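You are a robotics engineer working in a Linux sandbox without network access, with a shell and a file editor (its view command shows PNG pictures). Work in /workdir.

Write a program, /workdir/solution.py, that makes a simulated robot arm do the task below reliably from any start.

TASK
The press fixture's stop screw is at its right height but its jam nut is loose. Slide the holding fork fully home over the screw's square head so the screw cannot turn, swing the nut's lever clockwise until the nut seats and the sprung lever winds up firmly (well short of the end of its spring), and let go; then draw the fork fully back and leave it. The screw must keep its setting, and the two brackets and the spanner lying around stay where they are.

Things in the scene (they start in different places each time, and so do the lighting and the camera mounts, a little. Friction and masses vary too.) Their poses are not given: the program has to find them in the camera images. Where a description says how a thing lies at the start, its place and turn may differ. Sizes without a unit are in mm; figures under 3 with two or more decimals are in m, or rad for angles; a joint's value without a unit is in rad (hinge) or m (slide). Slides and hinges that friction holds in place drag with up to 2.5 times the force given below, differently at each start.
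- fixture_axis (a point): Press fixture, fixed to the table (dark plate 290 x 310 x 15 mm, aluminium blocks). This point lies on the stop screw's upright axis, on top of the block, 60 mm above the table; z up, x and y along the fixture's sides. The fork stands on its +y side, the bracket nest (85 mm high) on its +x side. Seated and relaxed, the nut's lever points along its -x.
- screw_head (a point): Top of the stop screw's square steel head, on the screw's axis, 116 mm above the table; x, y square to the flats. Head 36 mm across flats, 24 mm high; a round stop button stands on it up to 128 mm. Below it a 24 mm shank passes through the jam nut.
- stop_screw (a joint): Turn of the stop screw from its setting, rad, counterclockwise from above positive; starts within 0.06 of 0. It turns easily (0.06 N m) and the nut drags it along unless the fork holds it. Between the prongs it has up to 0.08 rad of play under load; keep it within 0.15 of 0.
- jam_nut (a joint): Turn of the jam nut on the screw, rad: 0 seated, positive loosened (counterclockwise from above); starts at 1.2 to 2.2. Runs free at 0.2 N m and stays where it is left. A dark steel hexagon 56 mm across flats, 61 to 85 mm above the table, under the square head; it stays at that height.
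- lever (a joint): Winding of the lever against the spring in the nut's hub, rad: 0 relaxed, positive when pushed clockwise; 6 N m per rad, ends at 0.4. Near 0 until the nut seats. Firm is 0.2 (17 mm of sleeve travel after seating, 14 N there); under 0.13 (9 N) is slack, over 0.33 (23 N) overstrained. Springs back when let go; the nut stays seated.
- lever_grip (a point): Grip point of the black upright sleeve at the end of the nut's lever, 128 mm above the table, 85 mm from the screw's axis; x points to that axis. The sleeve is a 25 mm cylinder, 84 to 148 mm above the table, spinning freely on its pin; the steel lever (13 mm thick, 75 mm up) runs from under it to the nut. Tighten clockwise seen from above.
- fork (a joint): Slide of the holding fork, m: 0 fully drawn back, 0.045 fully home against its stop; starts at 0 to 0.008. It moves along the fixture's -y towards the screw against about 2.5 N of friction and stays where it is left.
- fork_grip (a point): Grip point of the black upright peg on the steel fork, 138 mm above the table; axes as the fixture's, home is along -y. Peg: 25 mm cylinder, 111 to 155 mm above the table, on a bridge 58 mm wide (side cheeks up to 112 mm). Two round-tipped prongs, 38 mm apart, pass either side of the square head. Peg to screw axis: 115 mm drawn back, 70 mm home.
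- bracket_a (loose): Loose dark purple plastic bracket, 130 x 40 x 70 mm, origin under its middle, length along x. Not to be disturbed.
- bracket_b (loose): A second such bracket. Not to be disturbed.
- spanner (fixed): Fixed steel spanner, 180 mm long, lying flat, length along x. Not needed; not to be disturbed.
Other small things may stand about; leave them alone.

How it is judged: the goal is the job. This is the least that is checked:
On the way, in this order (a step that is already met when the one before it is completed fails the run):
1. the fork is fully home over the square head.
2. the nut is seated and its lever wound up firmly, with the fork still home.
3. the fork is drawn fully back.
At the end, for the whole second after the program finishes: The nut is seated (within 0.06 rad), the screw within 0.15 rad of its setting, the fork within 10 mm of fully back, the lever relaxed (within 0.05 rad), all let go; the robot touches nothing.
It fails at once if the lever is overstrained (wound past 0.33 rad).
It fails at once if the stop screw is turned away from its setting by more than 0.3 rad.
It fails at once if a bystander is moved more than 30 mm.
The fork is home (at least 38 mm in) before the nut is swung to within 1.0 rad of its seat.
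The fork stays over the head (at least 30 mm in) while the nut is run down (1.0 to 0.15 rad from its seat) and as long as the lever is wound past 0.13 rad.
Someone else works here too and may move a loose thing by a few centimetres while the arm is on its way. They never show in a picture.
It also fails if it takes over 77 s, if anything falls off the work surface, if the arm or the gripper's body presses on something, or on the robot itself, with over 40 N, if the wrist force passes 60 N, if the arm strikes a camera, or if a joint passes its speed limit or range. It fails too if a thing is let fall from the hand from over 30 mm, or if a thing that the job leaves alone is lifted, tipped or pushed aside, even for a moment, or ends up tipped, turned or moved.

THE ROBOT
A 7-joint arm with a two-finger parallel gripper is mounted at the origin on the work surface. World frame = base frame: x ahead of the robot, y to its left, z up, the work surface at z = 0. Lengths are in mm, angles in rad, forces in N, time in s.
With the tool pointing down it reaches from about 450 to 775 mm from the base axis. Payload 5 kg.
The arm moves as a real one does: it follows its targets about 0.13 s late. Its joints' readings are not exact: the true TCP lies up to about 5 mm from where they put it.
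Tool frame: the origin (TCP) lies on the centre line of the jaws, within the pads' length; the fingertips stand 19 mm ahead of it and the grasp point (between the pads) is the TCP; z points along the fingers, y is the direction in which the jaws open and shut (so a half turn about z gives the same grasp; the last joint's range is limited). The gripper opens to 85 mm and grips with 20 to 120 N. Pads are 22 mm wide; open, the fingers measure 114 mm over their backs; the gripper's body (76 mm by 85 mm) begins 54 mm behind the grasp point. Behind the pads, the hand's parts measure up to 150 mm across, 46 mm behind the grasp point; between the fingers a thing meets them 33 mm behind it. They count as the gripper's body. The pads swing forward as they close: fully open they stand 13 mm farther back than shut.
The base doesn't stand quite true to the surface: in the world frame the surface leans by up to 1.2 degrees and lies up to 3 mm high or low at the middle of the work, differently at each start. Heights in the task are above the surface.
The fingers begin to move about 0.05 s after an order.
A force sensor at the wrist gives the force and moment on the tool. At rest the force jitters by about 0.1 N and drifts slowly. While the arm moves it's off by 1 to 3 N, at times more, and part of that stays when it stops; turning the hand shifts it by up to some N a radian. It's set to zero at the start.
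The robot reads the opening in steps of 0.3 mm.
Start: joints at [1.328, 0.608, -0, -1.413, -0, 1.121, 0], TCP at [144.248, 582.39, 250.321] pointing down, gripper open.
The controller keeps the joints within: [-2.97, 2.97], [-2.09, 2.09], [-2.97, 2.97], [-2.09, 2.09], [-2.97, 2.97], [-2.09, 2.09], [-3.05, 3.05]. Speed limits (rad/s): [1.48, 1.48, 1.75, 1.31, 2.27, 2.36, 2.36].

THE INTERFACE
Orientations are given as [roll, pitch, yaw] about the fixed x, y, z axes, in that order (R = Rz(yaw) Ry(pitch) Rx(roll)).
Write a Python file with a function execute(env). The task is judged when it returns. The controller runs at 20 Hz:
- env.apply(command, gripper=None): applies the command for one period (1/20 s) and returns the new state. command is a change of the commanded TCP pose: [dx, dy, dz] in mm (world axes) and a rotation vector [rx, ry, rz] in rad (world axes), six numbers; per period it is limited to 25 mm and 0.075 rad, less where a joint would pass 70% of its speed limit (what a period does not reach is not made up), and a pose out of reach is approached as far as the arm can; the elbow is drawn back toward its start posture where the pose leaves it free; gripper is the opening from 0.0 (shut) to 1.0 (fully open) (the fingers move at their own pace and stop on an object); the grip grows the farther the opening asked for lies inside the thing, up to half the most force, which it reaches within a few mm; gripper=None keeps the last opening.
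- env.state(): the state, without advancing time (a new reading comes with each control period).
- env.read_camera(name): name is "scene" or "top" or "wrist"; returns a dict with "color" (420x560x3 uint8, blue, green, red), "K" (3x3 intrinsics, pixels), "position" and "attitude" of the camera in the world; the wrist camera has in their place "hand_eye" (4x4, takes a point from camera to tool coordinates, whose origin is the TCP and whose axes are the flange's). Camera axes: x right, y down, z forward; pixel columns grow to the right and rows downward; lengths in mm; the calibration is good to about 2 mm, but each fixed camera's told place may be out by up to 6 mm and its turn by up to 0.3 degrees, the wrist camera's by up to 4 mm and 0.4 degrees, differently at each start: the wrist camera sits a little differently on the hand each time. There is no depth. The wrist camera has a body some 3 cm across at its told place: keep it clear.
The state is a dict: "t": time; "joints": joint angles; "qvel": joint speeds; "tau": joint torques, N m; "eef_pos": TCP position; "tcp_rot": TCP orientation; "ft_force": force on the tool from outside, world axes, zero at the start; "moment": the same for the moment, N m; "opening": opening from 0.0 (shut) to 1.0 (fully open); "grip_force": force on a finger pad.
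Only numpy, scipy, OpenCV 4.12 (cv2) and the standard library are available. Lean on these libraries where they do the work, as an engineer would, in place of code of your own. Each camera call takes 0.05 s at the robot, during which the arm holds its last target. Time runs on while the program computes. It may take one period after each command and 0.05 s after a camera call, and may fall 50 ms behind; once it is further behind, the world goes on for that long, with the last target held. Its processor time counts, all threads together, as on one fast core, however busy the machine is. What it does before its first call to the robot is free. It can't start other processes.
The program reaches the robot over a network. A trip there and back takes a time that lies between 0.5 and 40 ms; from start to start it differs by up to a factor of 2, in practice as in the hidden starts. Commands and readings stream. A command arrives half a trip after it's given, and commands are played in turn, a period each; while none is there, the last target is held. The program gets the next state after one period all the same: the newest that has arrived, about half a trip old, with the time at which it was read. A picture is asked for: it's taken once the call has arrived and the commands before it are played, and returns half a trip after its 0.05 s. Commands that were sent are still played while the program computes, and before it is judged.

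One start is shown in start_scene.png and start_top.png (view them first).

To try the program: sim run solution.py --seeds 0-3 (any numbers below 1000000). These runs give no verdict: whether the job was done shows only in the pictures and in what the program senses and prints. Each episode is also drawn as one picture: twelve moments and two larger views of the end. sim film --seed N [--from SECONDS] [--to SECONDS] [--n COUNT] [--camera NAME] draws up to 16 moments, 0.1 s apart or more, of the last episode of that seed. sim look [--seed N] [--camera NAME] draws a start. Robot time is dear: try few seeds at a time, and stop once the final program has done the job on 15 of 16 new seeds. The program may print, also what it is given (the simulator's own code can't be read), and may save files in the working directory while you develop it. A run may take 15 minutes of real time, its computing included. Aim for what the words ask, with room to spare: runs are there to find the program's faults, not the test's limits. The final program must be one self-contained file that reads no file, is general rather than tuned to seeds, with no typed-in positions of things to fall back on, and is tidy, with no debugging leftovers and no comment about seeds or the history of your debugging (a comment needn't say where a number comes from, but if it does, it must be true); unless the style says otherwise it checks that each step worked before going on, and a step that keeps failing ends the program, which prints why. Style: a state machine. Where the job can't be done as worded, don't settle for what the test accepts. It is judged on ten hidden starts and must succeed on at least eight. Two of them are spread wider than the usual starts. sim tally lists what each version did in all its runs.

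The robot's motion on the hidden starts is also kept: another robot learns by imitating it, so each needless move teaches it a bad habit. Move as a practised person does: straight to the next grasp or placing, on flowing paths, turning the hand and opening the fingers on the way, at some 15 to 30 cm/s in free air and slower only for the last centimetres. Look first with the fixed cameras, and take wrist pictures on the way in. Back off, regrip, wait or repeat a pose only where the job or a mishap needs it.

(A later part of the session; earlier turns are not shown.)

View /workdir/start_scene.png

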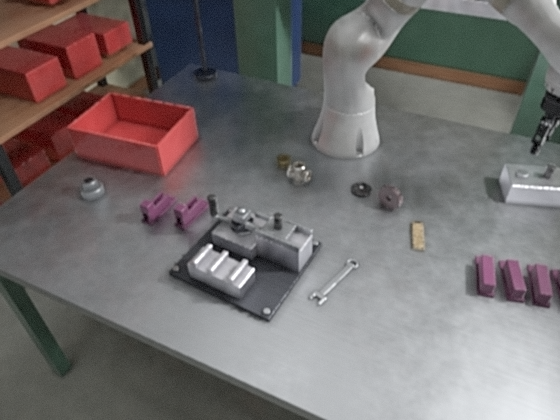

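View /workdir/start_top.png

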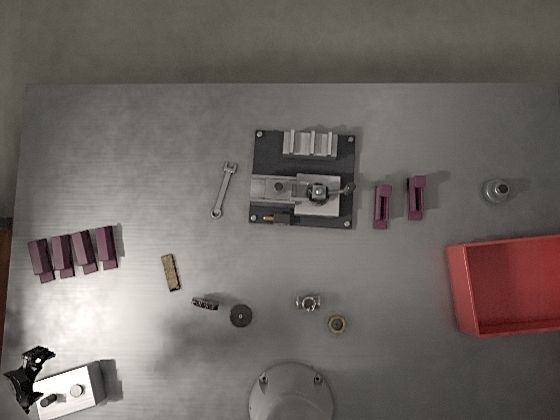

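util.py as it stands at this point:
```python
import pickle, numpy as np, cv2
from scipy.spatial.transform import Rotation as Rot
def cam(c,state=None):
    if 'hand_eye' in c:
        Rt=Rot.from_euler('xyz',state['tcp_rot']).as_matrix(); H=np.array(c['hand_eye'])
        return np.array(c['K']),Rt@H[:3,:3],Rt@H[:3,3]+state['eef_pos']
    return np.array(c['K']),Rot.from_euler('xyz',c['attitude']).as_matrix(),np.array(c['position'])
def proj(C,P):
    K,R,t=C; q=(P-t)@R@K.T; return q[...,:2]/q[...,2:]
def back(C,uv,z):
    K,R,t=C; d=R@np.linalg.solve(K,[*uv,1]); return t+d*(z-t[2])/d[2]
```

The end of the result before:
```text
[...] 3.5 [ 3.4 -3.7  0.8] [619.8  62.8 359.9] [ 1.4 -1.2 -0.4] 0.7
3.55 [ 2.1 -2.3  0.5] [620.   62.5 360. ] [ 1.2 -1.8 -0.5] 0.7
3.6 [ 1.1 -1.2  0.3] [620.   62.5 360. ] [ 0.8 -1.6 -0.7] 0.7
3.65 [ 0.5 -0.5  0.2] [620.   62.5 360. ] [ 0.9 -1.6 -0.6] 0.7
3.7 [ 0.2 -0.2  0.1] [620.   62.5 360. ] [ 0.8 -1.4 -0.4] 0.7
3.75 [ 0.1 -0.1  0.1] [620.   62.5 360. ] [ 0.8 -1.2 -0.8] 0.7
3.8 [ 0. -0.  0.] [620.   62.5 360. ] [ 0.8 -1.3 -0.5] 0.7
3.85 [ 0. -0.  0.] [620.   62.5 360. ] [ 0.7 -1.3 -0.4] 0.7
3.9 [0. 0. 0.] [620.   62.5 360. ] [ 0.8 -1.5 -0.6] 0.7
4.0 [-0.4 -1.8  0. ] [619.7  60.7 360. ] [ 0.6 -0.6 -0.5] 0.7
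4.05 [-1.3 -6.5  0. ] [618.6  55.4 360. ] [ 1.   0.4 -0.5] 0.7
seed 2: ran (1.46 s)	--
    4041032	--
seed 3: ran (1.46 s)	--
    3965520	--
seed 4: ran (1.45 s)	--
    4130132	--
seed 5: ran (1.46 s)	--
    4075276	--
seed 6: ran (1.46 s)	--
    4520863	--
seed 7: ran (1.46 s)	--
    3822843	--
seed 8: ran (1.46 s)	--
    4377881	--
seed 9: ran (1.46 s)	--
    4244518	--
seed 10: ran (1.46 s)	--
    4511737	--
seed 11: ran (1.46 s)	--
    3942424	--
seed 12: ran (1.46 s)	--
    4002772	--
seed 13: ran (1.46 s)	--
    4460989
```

```bash
cd /workdir; cat > vis.py <<'E'
from dataclasses import dataclass

import cv2
import numpy as np
from scipy.optimize import least_squares
from scipy.spatial.transform import Rotation

cv2.setNumThreads(1)

# ---------------------------------------------------------------- the fixture's shape
# Fixture frame: origin on the table under the screw's axis. Lengths in mm.

LEVER_RADIUS = 85.0
NUT_START = (1.1, 2.3)
PEG_BACK, PEG_HOME = 115.0, 70.0
PEG_TOP, SLEEVE_TOP, SLEEVE_FOOT, BAR_HEIGHT = 155.0, 148.0, 84.0, 75.0
KNOB_RADIUS, BAR_RADIUS = 12.5, 6.5

# Top faces as (x from, x to, y from, y to, height).
PLATE = (-90, 200, -110, 200, 15)
BLOCK = (-60, 60, -65, 65, 60)
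NEST = (117, 183, -50, 110, 65)
GUIDE = (-38, 38, 65, 195, 112)
HEAD = (-18, 18, -18, 18, 116)
BOLTS = [(x, y, 21) for x in (-76, 186) for y in (-96, 186)]
BOLT_RADIUS = 8.0


def corners(face):
    x0, x1, y0, y1, z = face
    return np.array([(x0, y0, z), (x1, y0, z), (x1, y1, z), (x0, y1, z)], float)


def radial(angle):
    return np.array([np.cos(angle), np.sin(angle), 0.0])


def line_edge(a, b, spacing):
    """Edge samples along a line; each row holds a point and the edge's direction there."""
    a, b = np.asarray(a, float), np.asarray(b, float)
    length = np.linalg.norm(b - a)
    count = max(2, round(length / spacing))
    points = a + np.outer((np.arange(count) + 0.5) / count, b - a)
    return np.hstack([points, np.tile((b - a) / length, (count, 1))])


def ring_edge(centre, radius, count):
    turn = np.arange(count) * 2 * np.pi / count
    cos, sin, zero = np.cos(turn), np.sin(turn), np.zeros(count)
    return np.hstack([centre + radius * np.c_[cos, sin, zero], np.c_[-sin, cos, zero]])


def face_edges(face, spacing, sides=range(4)):
    c = corners(face)
    return np.vstack([line_edge(c[i], c[(i + 1) % 4], spacing) for i in sides])


BODY_EDGES = np.vstack(
    [face_edges(PLATE, 18), face_edges(BLOCK, 8, (0, 1, 3)), face_edges(NEST, 14),
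     line_edge((40, 65, 60), (60, 65, 60), 5), face_edges(GUIDE, 10, (1, 3)),
     face_edges(HEAD, 6)] + [ring_edge(b, BOLT_RADIUS, 8) for b in BOLTS])


def peg_edges(y):
    return ring_edge((0, y, PEG_TOP), KNOB_RADIUS, 28)


def lever_edges(nut, eye):
    """Outline of the lever's bar and sleeve as seen from the point `eye`."""
    along, across = radial(np.pi + nut), radial(1.5 * np.pi + nut)
    sleeve = LEVER_RADIUS * along
    limb = radial(np.arctan2(*(sleeve - eye)[1::-1]) + np.pi / 2)
    edges = [ring_edge(sleeve + SLEEVE_TOP * UP, KNOB_RADIUS, 28)]
    for side in (-1, 1):
        bar = side * BAR_RADIUS * across + BAR_HEIGHT * UP
        wall = sleeve + side * KNOB_RADIUS * limb
        edges += [line_edge(bar + 36 * along, bar + 70 * along, 4),
                  line_edge(wall + SLEEVE_FOOT * UP, wall + SLEEVE_TOP * UP, 7)]
    return np.vstack(edges)

UP = np.array([0.0, 0.0, 1.0])


@dataclass
class Pose:
    """A frame in the world."""
    origin: np.ndarray
    axes: np.ndarray

    @property
    def yaw(self):
        return np.arctan2(self.axes[1, 0], self.axes[0, 0])

    def to_world(self, points):
        return np.asarray(points, float) @ self.axes.T + self.origin

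    def to_local(self, points):
        return (points - self.origin) @ self.axes

    def moved(self, shift, turn=(0, 0, 0)):
        return Pose(self.origin + shift, cv2.Rodrigues(np.array(turn, float))[0] @ self.axes)


def matrix(rpy):
    return Rotation.from_euler("xyz", rpy).as_matrix()


def grid(*axes):
    return np.stack(np.meshgrid(*axes), -1).reshape(-1, len(axes))


# ---------------------------------------------------------------- seeing

class Picture:
    """A calibrated picture, to which edge models are matched."""

    def __init__(self, shot, camera, last_row=None):
        self.K, self.camera = np.array(shot["K"], float), camera
        grey = cv2.cvtColor(shot["color"], cv2.COLOR_BGR2GRAY).astype(np.float32)
        self.tone = np.log(grey + 20)
        self.last_row = len(grey) if last_row is None else int(last_row)
        self.fine, self.broad = self._slopes(1.0), self._slopes(1.8)

    def _slopes(self, blur):
        smooth = cv2.GaussianBlur(self.tone, (0, 0), blur)[:self.last_row]
        return cv2.merge([cv2.Sobel(smooth, -1, 1, 0, scale=blur / 8),
                          cv2.Sobel(smooth, -1, 0, 1, scale=blur / 8)])

    def project(self, points):
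        rays = self.camera.to_local(points) @ self.K.T
        return rays[..., :2] / rays[..., 2:]

    def _place(self, pose, edges):
        """World points, pixels and image normals of edge samples."""
        points = pose.to_world(edges[..., :3])
        pixels = self.project(points)
        step = self.project(points + edges[..., 3:] @ pose.axes.T) - pixels
        normals = step[..., ::-1] * (1, -1)
        return points, pixels, normals / (np.linalg.norm(normals, axis=-1, keepdims=True) + 1e-9)

    def _in_view(self, pixels):
        return np.all((pixels > 2) & (pixels < (self.tone.shape[1] - 3, self.last_row - 3)), -1)

    @staticmethod
    def _contrast(slopes, pixels, normals):
        slope = cv2.remap(slopes, pixels.astype(np.float32), None, cv2.INTER_LINEAR)
        return np.abs(slope[..., 0] * normals[..., 0] + slope[..., 1] * normals[..., 1])

    def _support(self, slopes, pixels, normals):
        contrast = self._contrast(slopes, pixels, normals)
        return np.mean(contrast / (contrast + 0.06), -1)

    def best_shift(self, pose, edges, shifts):
        """The pose, moved by whichever of the shifts lays the edges best on the picture's."""
        points, _, normals = self._place(pose, edges)
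        support = self._support(self.broad, self.project(points + shifts[:, None]), normals)
        return pose.moved(shifts[np.argmax(support)])

    def best_variant(self, pose, variants):
        """Index of the edge model that lies best on the picture's edges."""
        _, pixels, normals = self._place(pose, np.array(variants))
        return int(np.argmax(self._support(self.broad, pixels, normals)))

    def _match(self, pose, edges, reach):
        """Pair edge samples with the picture's edges within `reach` pixels."""
        _, pixels, normals = self._place(pose, edges)
        offsets = np.arange(-reach, reach + 0.1, 0.25)
        contrast = self._contrast(self.fine, pixels + offsets[:, None, None] * normals, normals)
        peak = np.argmax(contrast, 0)
        seen = self._in_view(pixels)
        found = seen & (contrast.max(0) > 0.025) & (peak > 0) & (peak < len(offsets) - 1)
        return pixels + offsets[peak, None] * normals, normals, found, seen

    def agreement(self, pose, edges):
        """Share of the edge samples in view that have an edge of the picture next to them."""
        _, _, found, seen = self._match(pose, edges, 2.0)
        return found.sum() / max(seen.sum(), 0.3 * len(edges))

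    def refine(self, pose, edges, leeway, reaches):
        """Fit the pose to the picture; `leeway` is the change expected in each of its six terms."""
        change = np.zeros(6)

        def changed(c):
            return pose.moved(*np.split(c * leeway, 2))

        for reach in reaches:
            targets, normals, found, _ = self._match(changed(change), edges, reach)
            points, targets, normals = edges[found, :3], targets[found], normals[found]

            def misfit(c):
                miss = self.project(changed(c).to_world(points)) - targets
                return np.r_[np.sum(miss * normals, 1), c]

            change = least_squares(misfit, change, loss="soft_l1", f_scale=0.7, max_nfev=6).x
        return changed(change)


PLAN_SCALE = 5.0
PLAN_X, PLAN_Y = np.arange(0, 1150, PLAN_SCALE), np.arange(-750, 750, PLAN_SCALE)
PLAN_HEIGHT = 35.0
PLATE_MIDDLE = corners(PLATE).mean(0) * (1, 1, 0)
STENCIL_HALF = 50


def stencil(yaw):
    """Zero-mean plan of the fixture about its plate's middle: light blocks on a dark plate."""
    plan = np.zeros((2 * STENCIL_HALF + 1,) * 2, np.float32)
    surround = np.add(PLATE, (-20, 20, -20, 20, 0))
    for face, tone in ((surround, 1), (PLATE, -1), (BLOCK, 1), (NEST, 1), (GUIDE, 1)):
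        outline = (corners(face) - PLATE_MIDDLE) @ matrix((0, 0, yaw)).T / PLAN_SCALE
        cv2.fillConvexPoly(plan, np.int32(np.round(outline[:, :2] + STENCIL_HALF)), tone)
    plan[plan > 0] /= np.sum(plan > 0)
    plan[plan < 0] /= np.sum(plan < 0)
    return plan


STENCILS = [(yaw, stencil(yaw)) for yaw in np.radians(np.arange(-180, 180, 4))]


def find_fixture(picture):
    """The fixture's pose from an overhead picture, with nothing known beforehand."""
    ground = grid(PLAN_X, PLAN_Y, [PLAN_HEIGHT]).reshape(len(PLAN_Y), len(PLAN_X), 3)
    plan = cv2.remap(picture.tone, picture.project(ground).astype(np.float32), None,
                     cv2.INTER_LINEAR, borderMode=cv2.BORDER_REPLICATE)
    matches = []
    for yaw, shape in STENCILS:
        _, score, _, place = cv2.minMaxLoc(cv2.matchTemplate(plan, shape, cv2.TM_CCORR))
        matches.append((score, yaw, place))
    _, yaw, (column, row) = max(matches)
    axes = matrix((0, 0, yaw))
    middle = np.array([PLAN_X[column + STENCIL_HALF], PLAN_Y[row + STENCIL_HALF], 0])
    pose = Pose(middle - axes @ PLATE_MIDDLE, axes)
    steps = np.arange(-12, 13, 2.0)
    pose = picture.best_shift(pose, BODY_EDGES, grid(steps, steps, [0]))
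    return picture.refine(pose, BODY_EDGES, (10, 10, 0, 0, 0, 0.1), (3, 2, 2))
E
cat > t1.py <<'E'
from vis import *
import glob,pickle,time
def draw(pic,img,pose,E,f,box=None):
    im=cv2.resize(img,None,fx=f,fy=f,interpolation=cv2.INTER_CUBIC)
    _,_,found,_=pic._match(pose,E,2.0)
    for p,k in zip(pic.project(pose.to_world(E[:,:3])),found): cv2.circle(im,tuple(np.int32(np.round((p+.5)*f-.5))),1,(0,255,0) if k else (0,0,255),-1)
    return im
if __name__=='__main__':
  o=[]
  for fn in sorted(glob.glob('data/g_*')):
    d=pickle.load(open(fn,'rb'))['top']; t=time.time()
    pic=Picture(d,Pose(np.array(d['position']),matrix(d['attitude']))); p=find_fixture(pic)
    print(fn,p.origin.round(),round(np.degrees(p.yaw),1),round(pic.agreement(p,BODY_EDGES),2),round(pic.agreement(p.moved((20,20,0),(0,0,.2)),BODY_EDGES),2),np.linalg.norm(p.to_world((-85,0,0))).round(),round(time.time()-t,3))
    u,v=np.int32(pic.project(p.to_world(PLATE_MIDDLE))*2.5)
    o.append(draw(pic,d['color'],p,BODY_EDGES,2.5)[v-190:v+190,u-190:u+190])
  o.append(o[0]*0)
  cv2.imwrite('m.png',np.vstack([np.hstack(o[i:i+5]) for i in (0,5,10)]))
E
python3 t1.py
```

View /workdir/m.png

```text
data/g_3822843.pkl [508.  78.   0.] -30.1 0.92 0.25 451.0 0.071
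data/g_3942424.pkl [464. -27.   0.] -21.7 0.96 0.25 385.0 0.069
data/g_3965520.pkl [ 654. -135.    0.] -7.1 0.92 0.32 583.0 0.065
data/g_4002772.pkl [659. 129.   0.] 10.0 0.89 0.37 587.0 0.065
data/g_4041032.pkl [564.   0.   0.] 2.9 0.96 0.32 480.0 0.067
data/g_4075276.pkl [550. 122.   0.] -21.5 0.93 0.32 496.0 0.067
data/g_4130132.pkl [610. -39.   0.] -19.8 0.94 0.33 530.0 0.064
data/g_4150468.pkl [505. -49.   0.] -12.2 0.94 0.32 423.0 0.067
data/g_4179563.pkl [515.  46.   0.] 42.5 0.91 0.32 453.0 0.067
data/g_4244518.pkl [634.  29.   0.] 2.4 0.9 0.33 549.0 0.065
data/g_4377881.pkl [481.  32.   0.] 0.4 0.96 0.25 398.0 0.064
data/g_4460989.pkl [676. 139.   0.] -0.3 0.87 0.29 608.0 0.066
data/g_4511737.pkl [ 622. -130.    0.] -30.1 0.95 0.37 556.0 0.065
data/g_4520863.pkl [648. -47.   0.] -22.3 0.92 0.27 570.0 0.067
```

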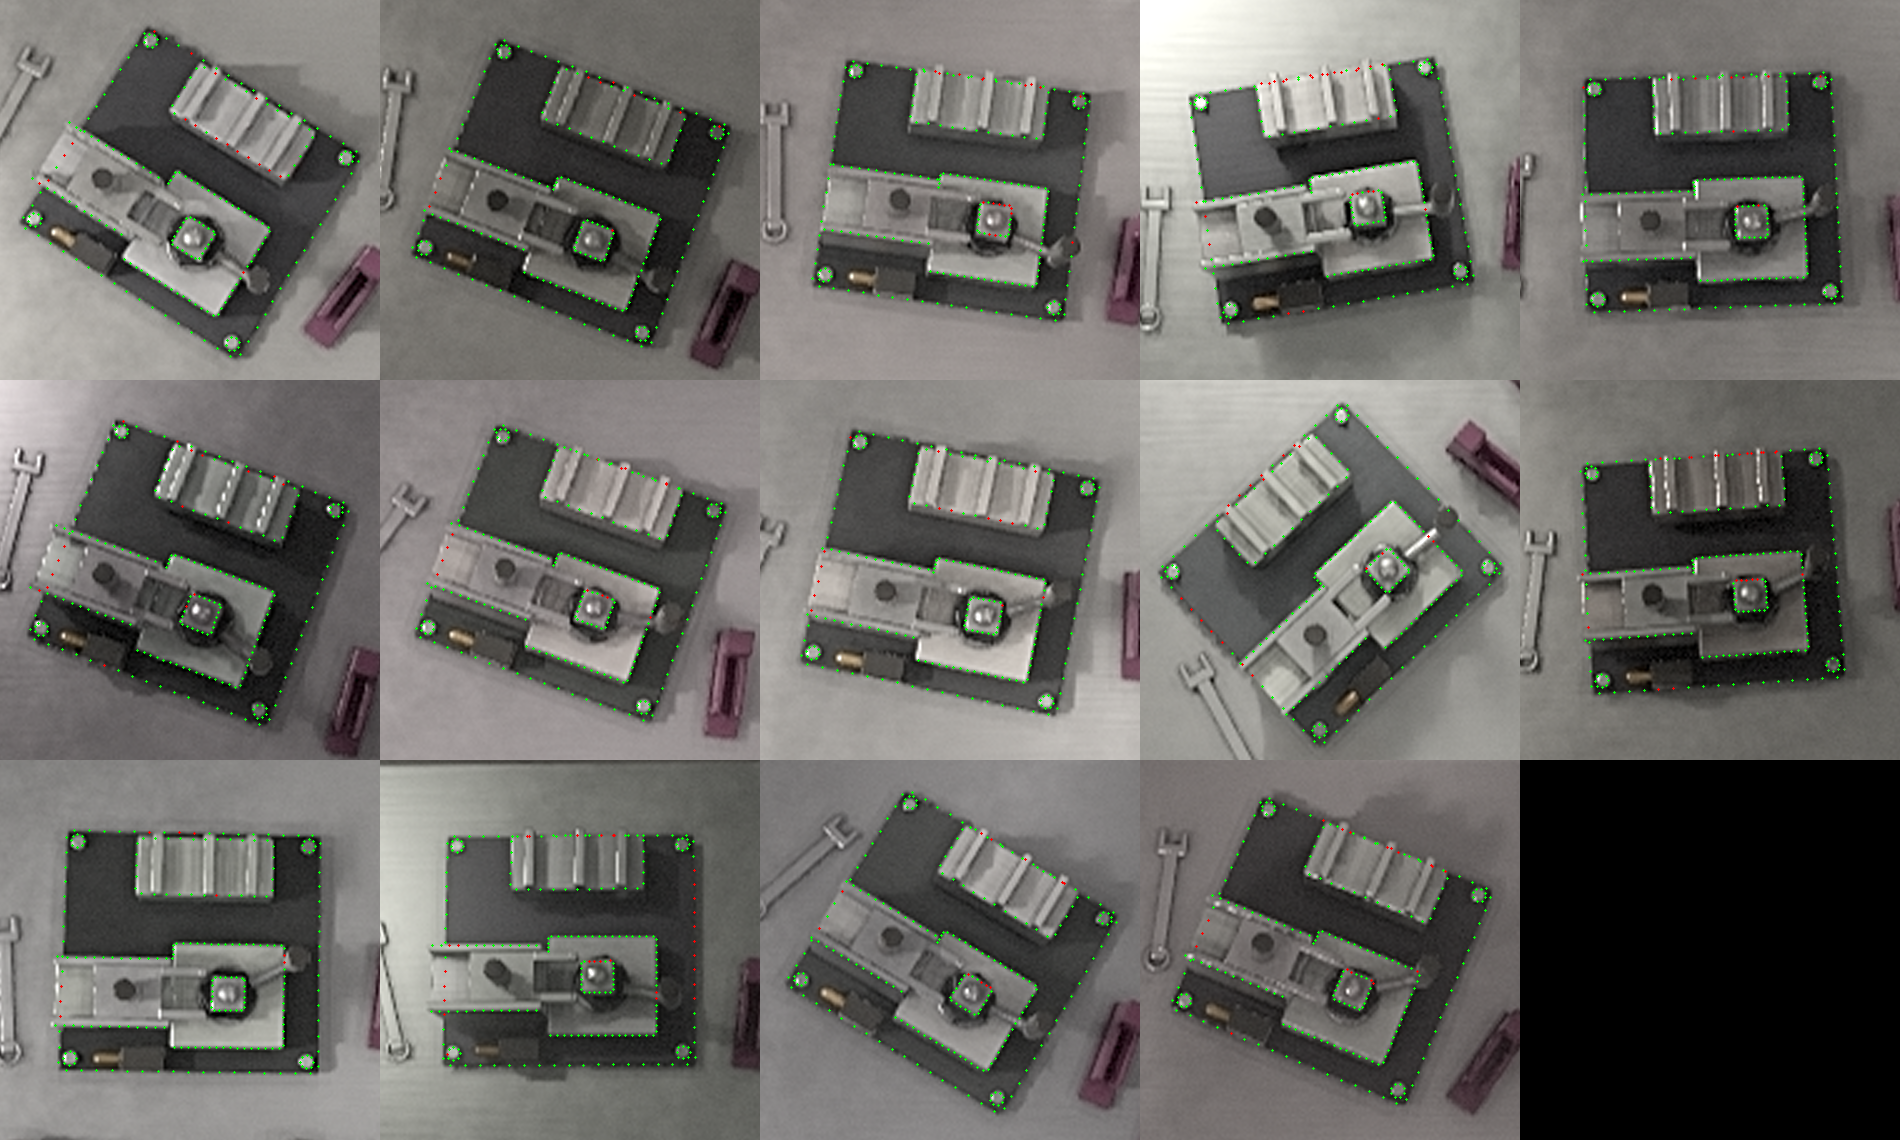

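```bash
cd /workdir; cat > t2.py <<'E'
from t1 import *
from util import cam
d=pickle.load(open('data/g_4150468.pkl','rb'))['top']
p0=find_fixture(Picture(d,Pose(np.array(d['position']),matrix(d['attitude']))))
o,l=pickle.load(open('data/survey0.pkl','rb')); ims=[]
for c,s in o:
    t=time.time()
    K,R,T=cam(c,s); pic=Picture(c,Pose(T,R),255)
    st=np.arange(-20,21,2.5)
    p=pic.best_shift(p0,BODY_EDGES[::2],grid(st,st,np.arange(-12,13,4.)));t1=time.time()-t
    p=pic.refine(p,BODY_EDGES,(10,10,10,.005,.005,.02),(5,3,2));t2=time.time()-t
    ys=np.arange(100,120,.5); y=ys[pic.best_variant(p,[peg_edges(y) for y in ys])]
    ns=np.arange(1.1,2.3,.01); eye=p.to_local(T); n=ns[pic.best_variant(p,[lever_edges(n,eye) for n in ns])]
    print(p.to_world((0,0,130)).round(1),np.degrees(Rotation.from_matrix(p.axes).as_euler('xyz')).round(2),y,n.round(2),[round(pic.agreement(p,E),2) for E in (BODY_EDGES,peg_edges(y),lever_edges(n,eye))],t1,t2,time.time()-t)
    ims.append(draw(pic,c['color'],p,np.vstack([BODY_EDGES,peg_edges(y),lever_edges(n,eye)]),1.8)[:540])
cv2.imwrite('m.png',np.vstack([np.hstack([ims[0],ims[3]]),np.hstack([ims[2],ims[4]])]))
E
python3 t2.py
```

View /workdir/m.png

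```text
Traceback (most recent call last):
  File "/workdir/t2.py", line 13, in <module>
    ns=np.arange(1.1,2.3,.01); eye=p.to_local(T); n=ns[pic.best_variant(p,[lever_edges(n,eye) for n in ns])]
                                                       ~~~~~~~~~~~~~~~~^^^^^^^^^^^^^^^^^^^^^^^^^^^^^^^^^^^^
  File "/workdir/vis.py", line 161, in best_variant
    _, pixels, normals = self._place(pose, np.array(variants))
                                           ~~~~~~~~^^^^^^^^^^
ValueError: setting an array element with a sequence. The requested array has an inhomogeneous shape after 1 dimensions. The detected shape was (120,) + inhomogeneous part.
```

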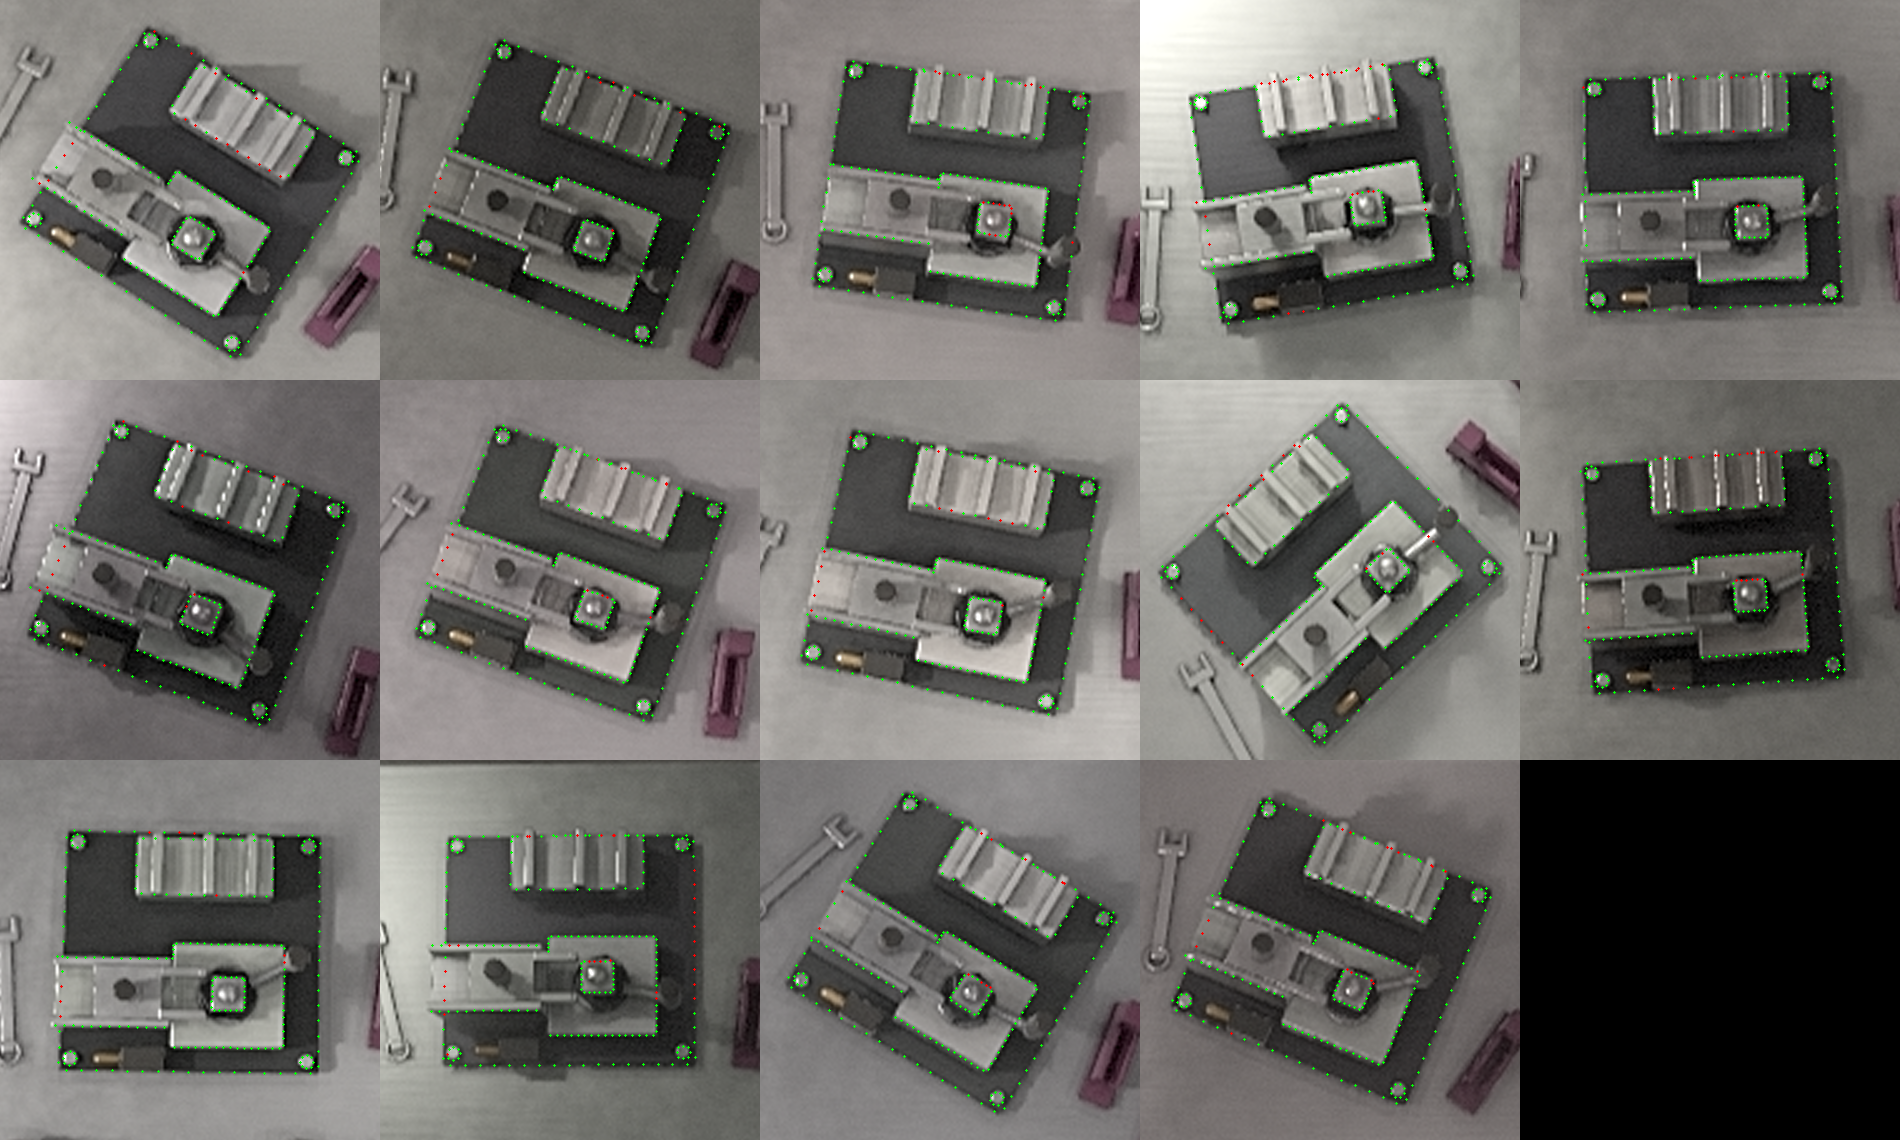

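```bash
cd /workdir; sed -i 's/bar + 70 \* along/bar + 68 * along/' vis.py; python3 t2.py
```

View /workdir/m.png

```text
[498.  -48.8 128.8] [  0.51  -0.64 -11.7 ] 100.0 2.08 [np.float64(0.85), np.float64(0.0), np.float64(0.73)] 0.0337216854095459 0.04332089424133301 0.059392452239990234
[499.  -49.5 132.1] [  0.77  -0.21 -11.76] 100.0 2.04 [np.float64(0.89), np.float64(0.0), np.float64(0.77)] 0.019385099411010742 0.028284549713134766 0.0444340705871582
[502.4 -47.3 120.5] [ -0.97   0.19 -11.61] 100.0 2.29 [np.float64(0.66), np.float64(0.0), np.float64(0.48)] 0.017330169677734375 0.026788711547851562 0.04289817810058594
[498.9 -50.  130.9] [  0.87  -0.54 -11.72] 112.0 2.07 [np.float64(0.87), np.float64(0.75), np.float64(0.84)] 0.01853013038635254 0.028078317642211914 0.04435253143310547
[500.6 -55.4 117.6] [ -0.11  -0.06 -11.68] 113.5 2.0 [np.float64(0.55), np.float64(0.25), np.float64(0.7)] 0.019564390182495117 0.02922654151916504 0.045305490493774414
```

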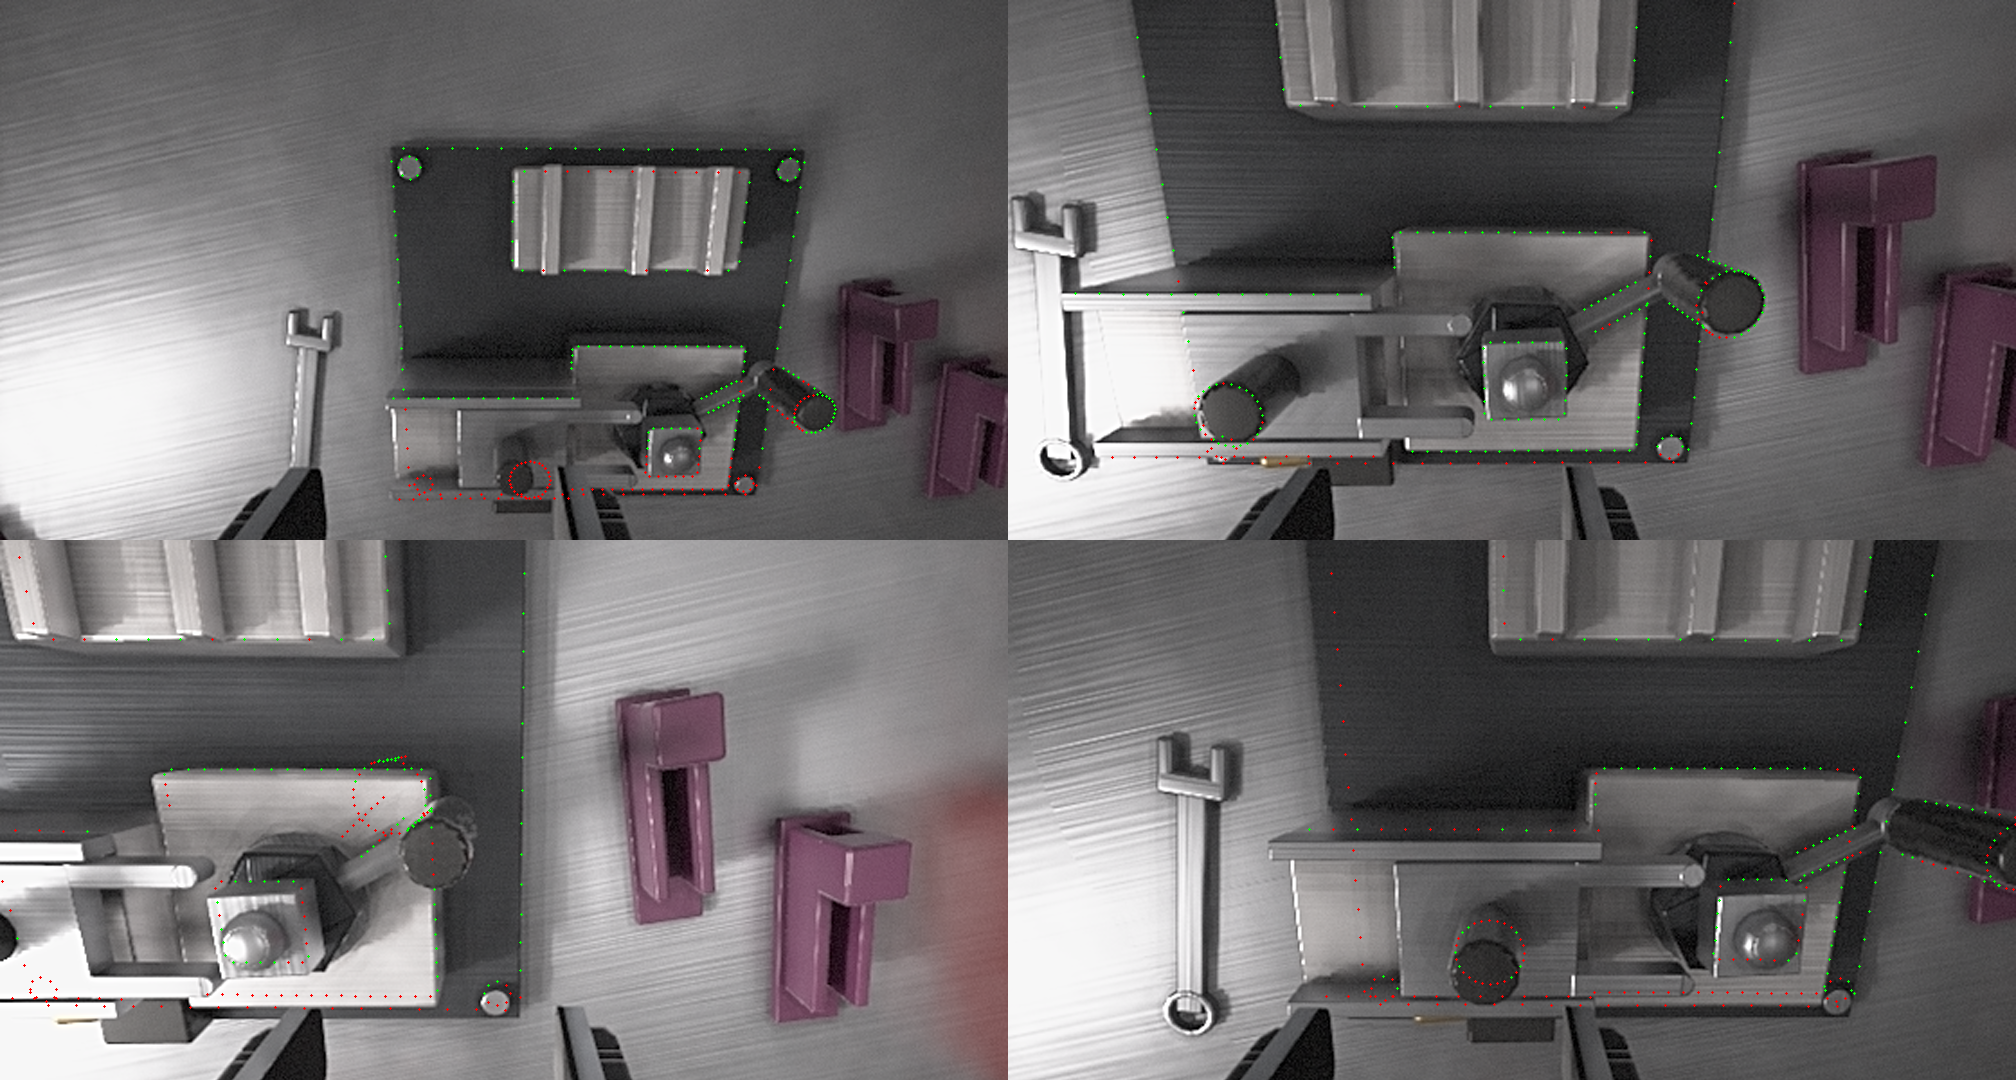

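```bash
cd /workdir; cat > t3.py <<'E'
from t1 import *
from util import cam
o,l=pickle.load(open('data/survey0.pkl','rb'))
D0=dict(px=-90,py=-110,bx0=-60,bx1=60,by0=-65,by1=65,nx0=117,nx1=185,ny0=-50,ny1=110,nz=65,go=38,gi=30,gy0=65,gy1=195,bi=14,bz=21,br=8,r0=-28,r1=25,r2=84,rw=5)
def model(d):
    g=type('G',(),d); L=lambda a,b,n:line_edge(a,b,np.linalg.norm(np.subtract(a,b))/n)
    x0,x1,y0,y1=g.px,g.px+290,g.py,g.py+310
    E=[L((x0,y0,15),(x1,y0,15),25),L((x1,y0,15),(x1,y1,15),20),L((45,y1,15),(x1,y1,15),15),L((x0,y0,15),(x0,0,15),10),
    L((g.bx0,g.by0,60),(g.bx1,g.by0,60),15),L((g.bx1,g.by0,60),(g.bx1,g.by1,60),15),L((g.bx0,g.by0,60),(g.bx0,40,60),15),L((40,g.by1,60),(58,g.by1,60),4),
    L((g.nx0,g.ny0,g.nz),(g.nx1,g.ny0,g.nz),10),L((g.nx0,g.ny1,g.nz),(g.nx1,g.ny1,g.nz),10),L((g.nx0,g.ny0,g.nz),(g.nx0,g.ny1,g.nz),20),L((g.nx1,g.ny0,g.nz),(g.nx1,g.ny1,g.nz),20),
    face_edges(HEAD,6),peg_edges(112)]
    for x in (g.go,g.gi,-g.gi,-g.go): E.append(L((x,g.gy0,112),(x,g.gy1,112),12))
    for y in (g.gy0,g.gy1):
        for s in (1,-1):E.append(L((s*32,y,112),(s*36,y,112),2))
    for y in (g.r0,g.r1,g.r2):
        for s in (1,-1):E.append(L((g.nx0,y+s*g.rw,85),(g.nx1,y+s*g.rw,85),6))
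    for b in ((x0+g.bi,y0+g.bi),(x1-g.bi,y0+g.bi),(x1-g.bi,y1-g.bi)): E.append(ring_edge((*b,g.bz),g.br,12))
    return np.vstack(E)
pics=[]
for c,s in o:
    K,R,T=cam(c,s); pics.append(Picture(c,Pose(T,R),275))
A=matrix(np.radians([.8,-.5,-11.72])); p0=Pose(np.array([498.9,-50,130.9])-A[:,2]*130,A)
x=np.r_[np.zeros(30),list(D0.values())]; x0=x.copy()
un=lambda x:([p0.moved(x[6*i:6*i+3],x[6*i+3:6*i+6]/300) for i in range(5)],model(dict(zip(D0,x[30:]))))
for reach in (4,3,3,2,2):
    P,E=un(x); M=[pic._match(p,E,reach) for pic,p in zip(pics,P)]
    def f(x):
        P,E=un(x)
        return np.concatenate([np.sum((pic.project(p.to_world(E[:,:3]))-m[0])*m[1],1)[m[2]] for pic,p,m in zip(pics,P,M)]+[(x-x0)*.1])
    r=least_squares(f,x,loss='soft_l1',f_scale=.5); x=r.x; print(np.median(abs(r.fun)))
print(x[:30].reshape(5,6).round(1)); print(dict(zip(D0,x[30:].round(1).tolist())))
P,E=un(x); ims=[draw(pic,c['color'],p,E,1.8)[:540] for pic,p,(c,s) in zip(pics,P,o)]
cv2.imwrite('m.png',np.vstack([np.hstack([ims[1],ims[3]]),np.hstack([ims[2],ims[4]])]))
E
python3 t3.py
```

View /workdir/m.png

```text
0.33013335450812875
0.32704719809881017
0.28595758026671775
0.2831704023929308
0.2644662289502133
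[[-1.5  0.5 -1.3  1.3  2.2 -0.4]
 [-1.1  0.3  0.2  1.8  1.5 -0.1]
 [-0.3 -0.4  1.6 -0.5  1.3 -0.7]
 [-0.6 -0.   0.6  1.2  1.6 -0.5]
 [-0.6  0.1 -0.2  2.4  2.1 -0.5]]
{'px': -89.2, 'py': -109.6, 'bx0': -59.0, 'bx1': 60.2, 'by0': -64.0, 'by1': 65.1, 'nx0': 117.2, 'nx1': 186.2, 'ny0': -49.3, 'ny1': 110.5, 'nz': 64.5, 'go': 37.8, 'gi': 30.9, 'gy0': 66.3, 'gy1': 194.8, 'bi': 14.7, 'bz': 23.6, 'br': 8.0, 'r0': -24.1, 'r1': 25.9, 'r2': 86.3, 'rw': 5.5}
```

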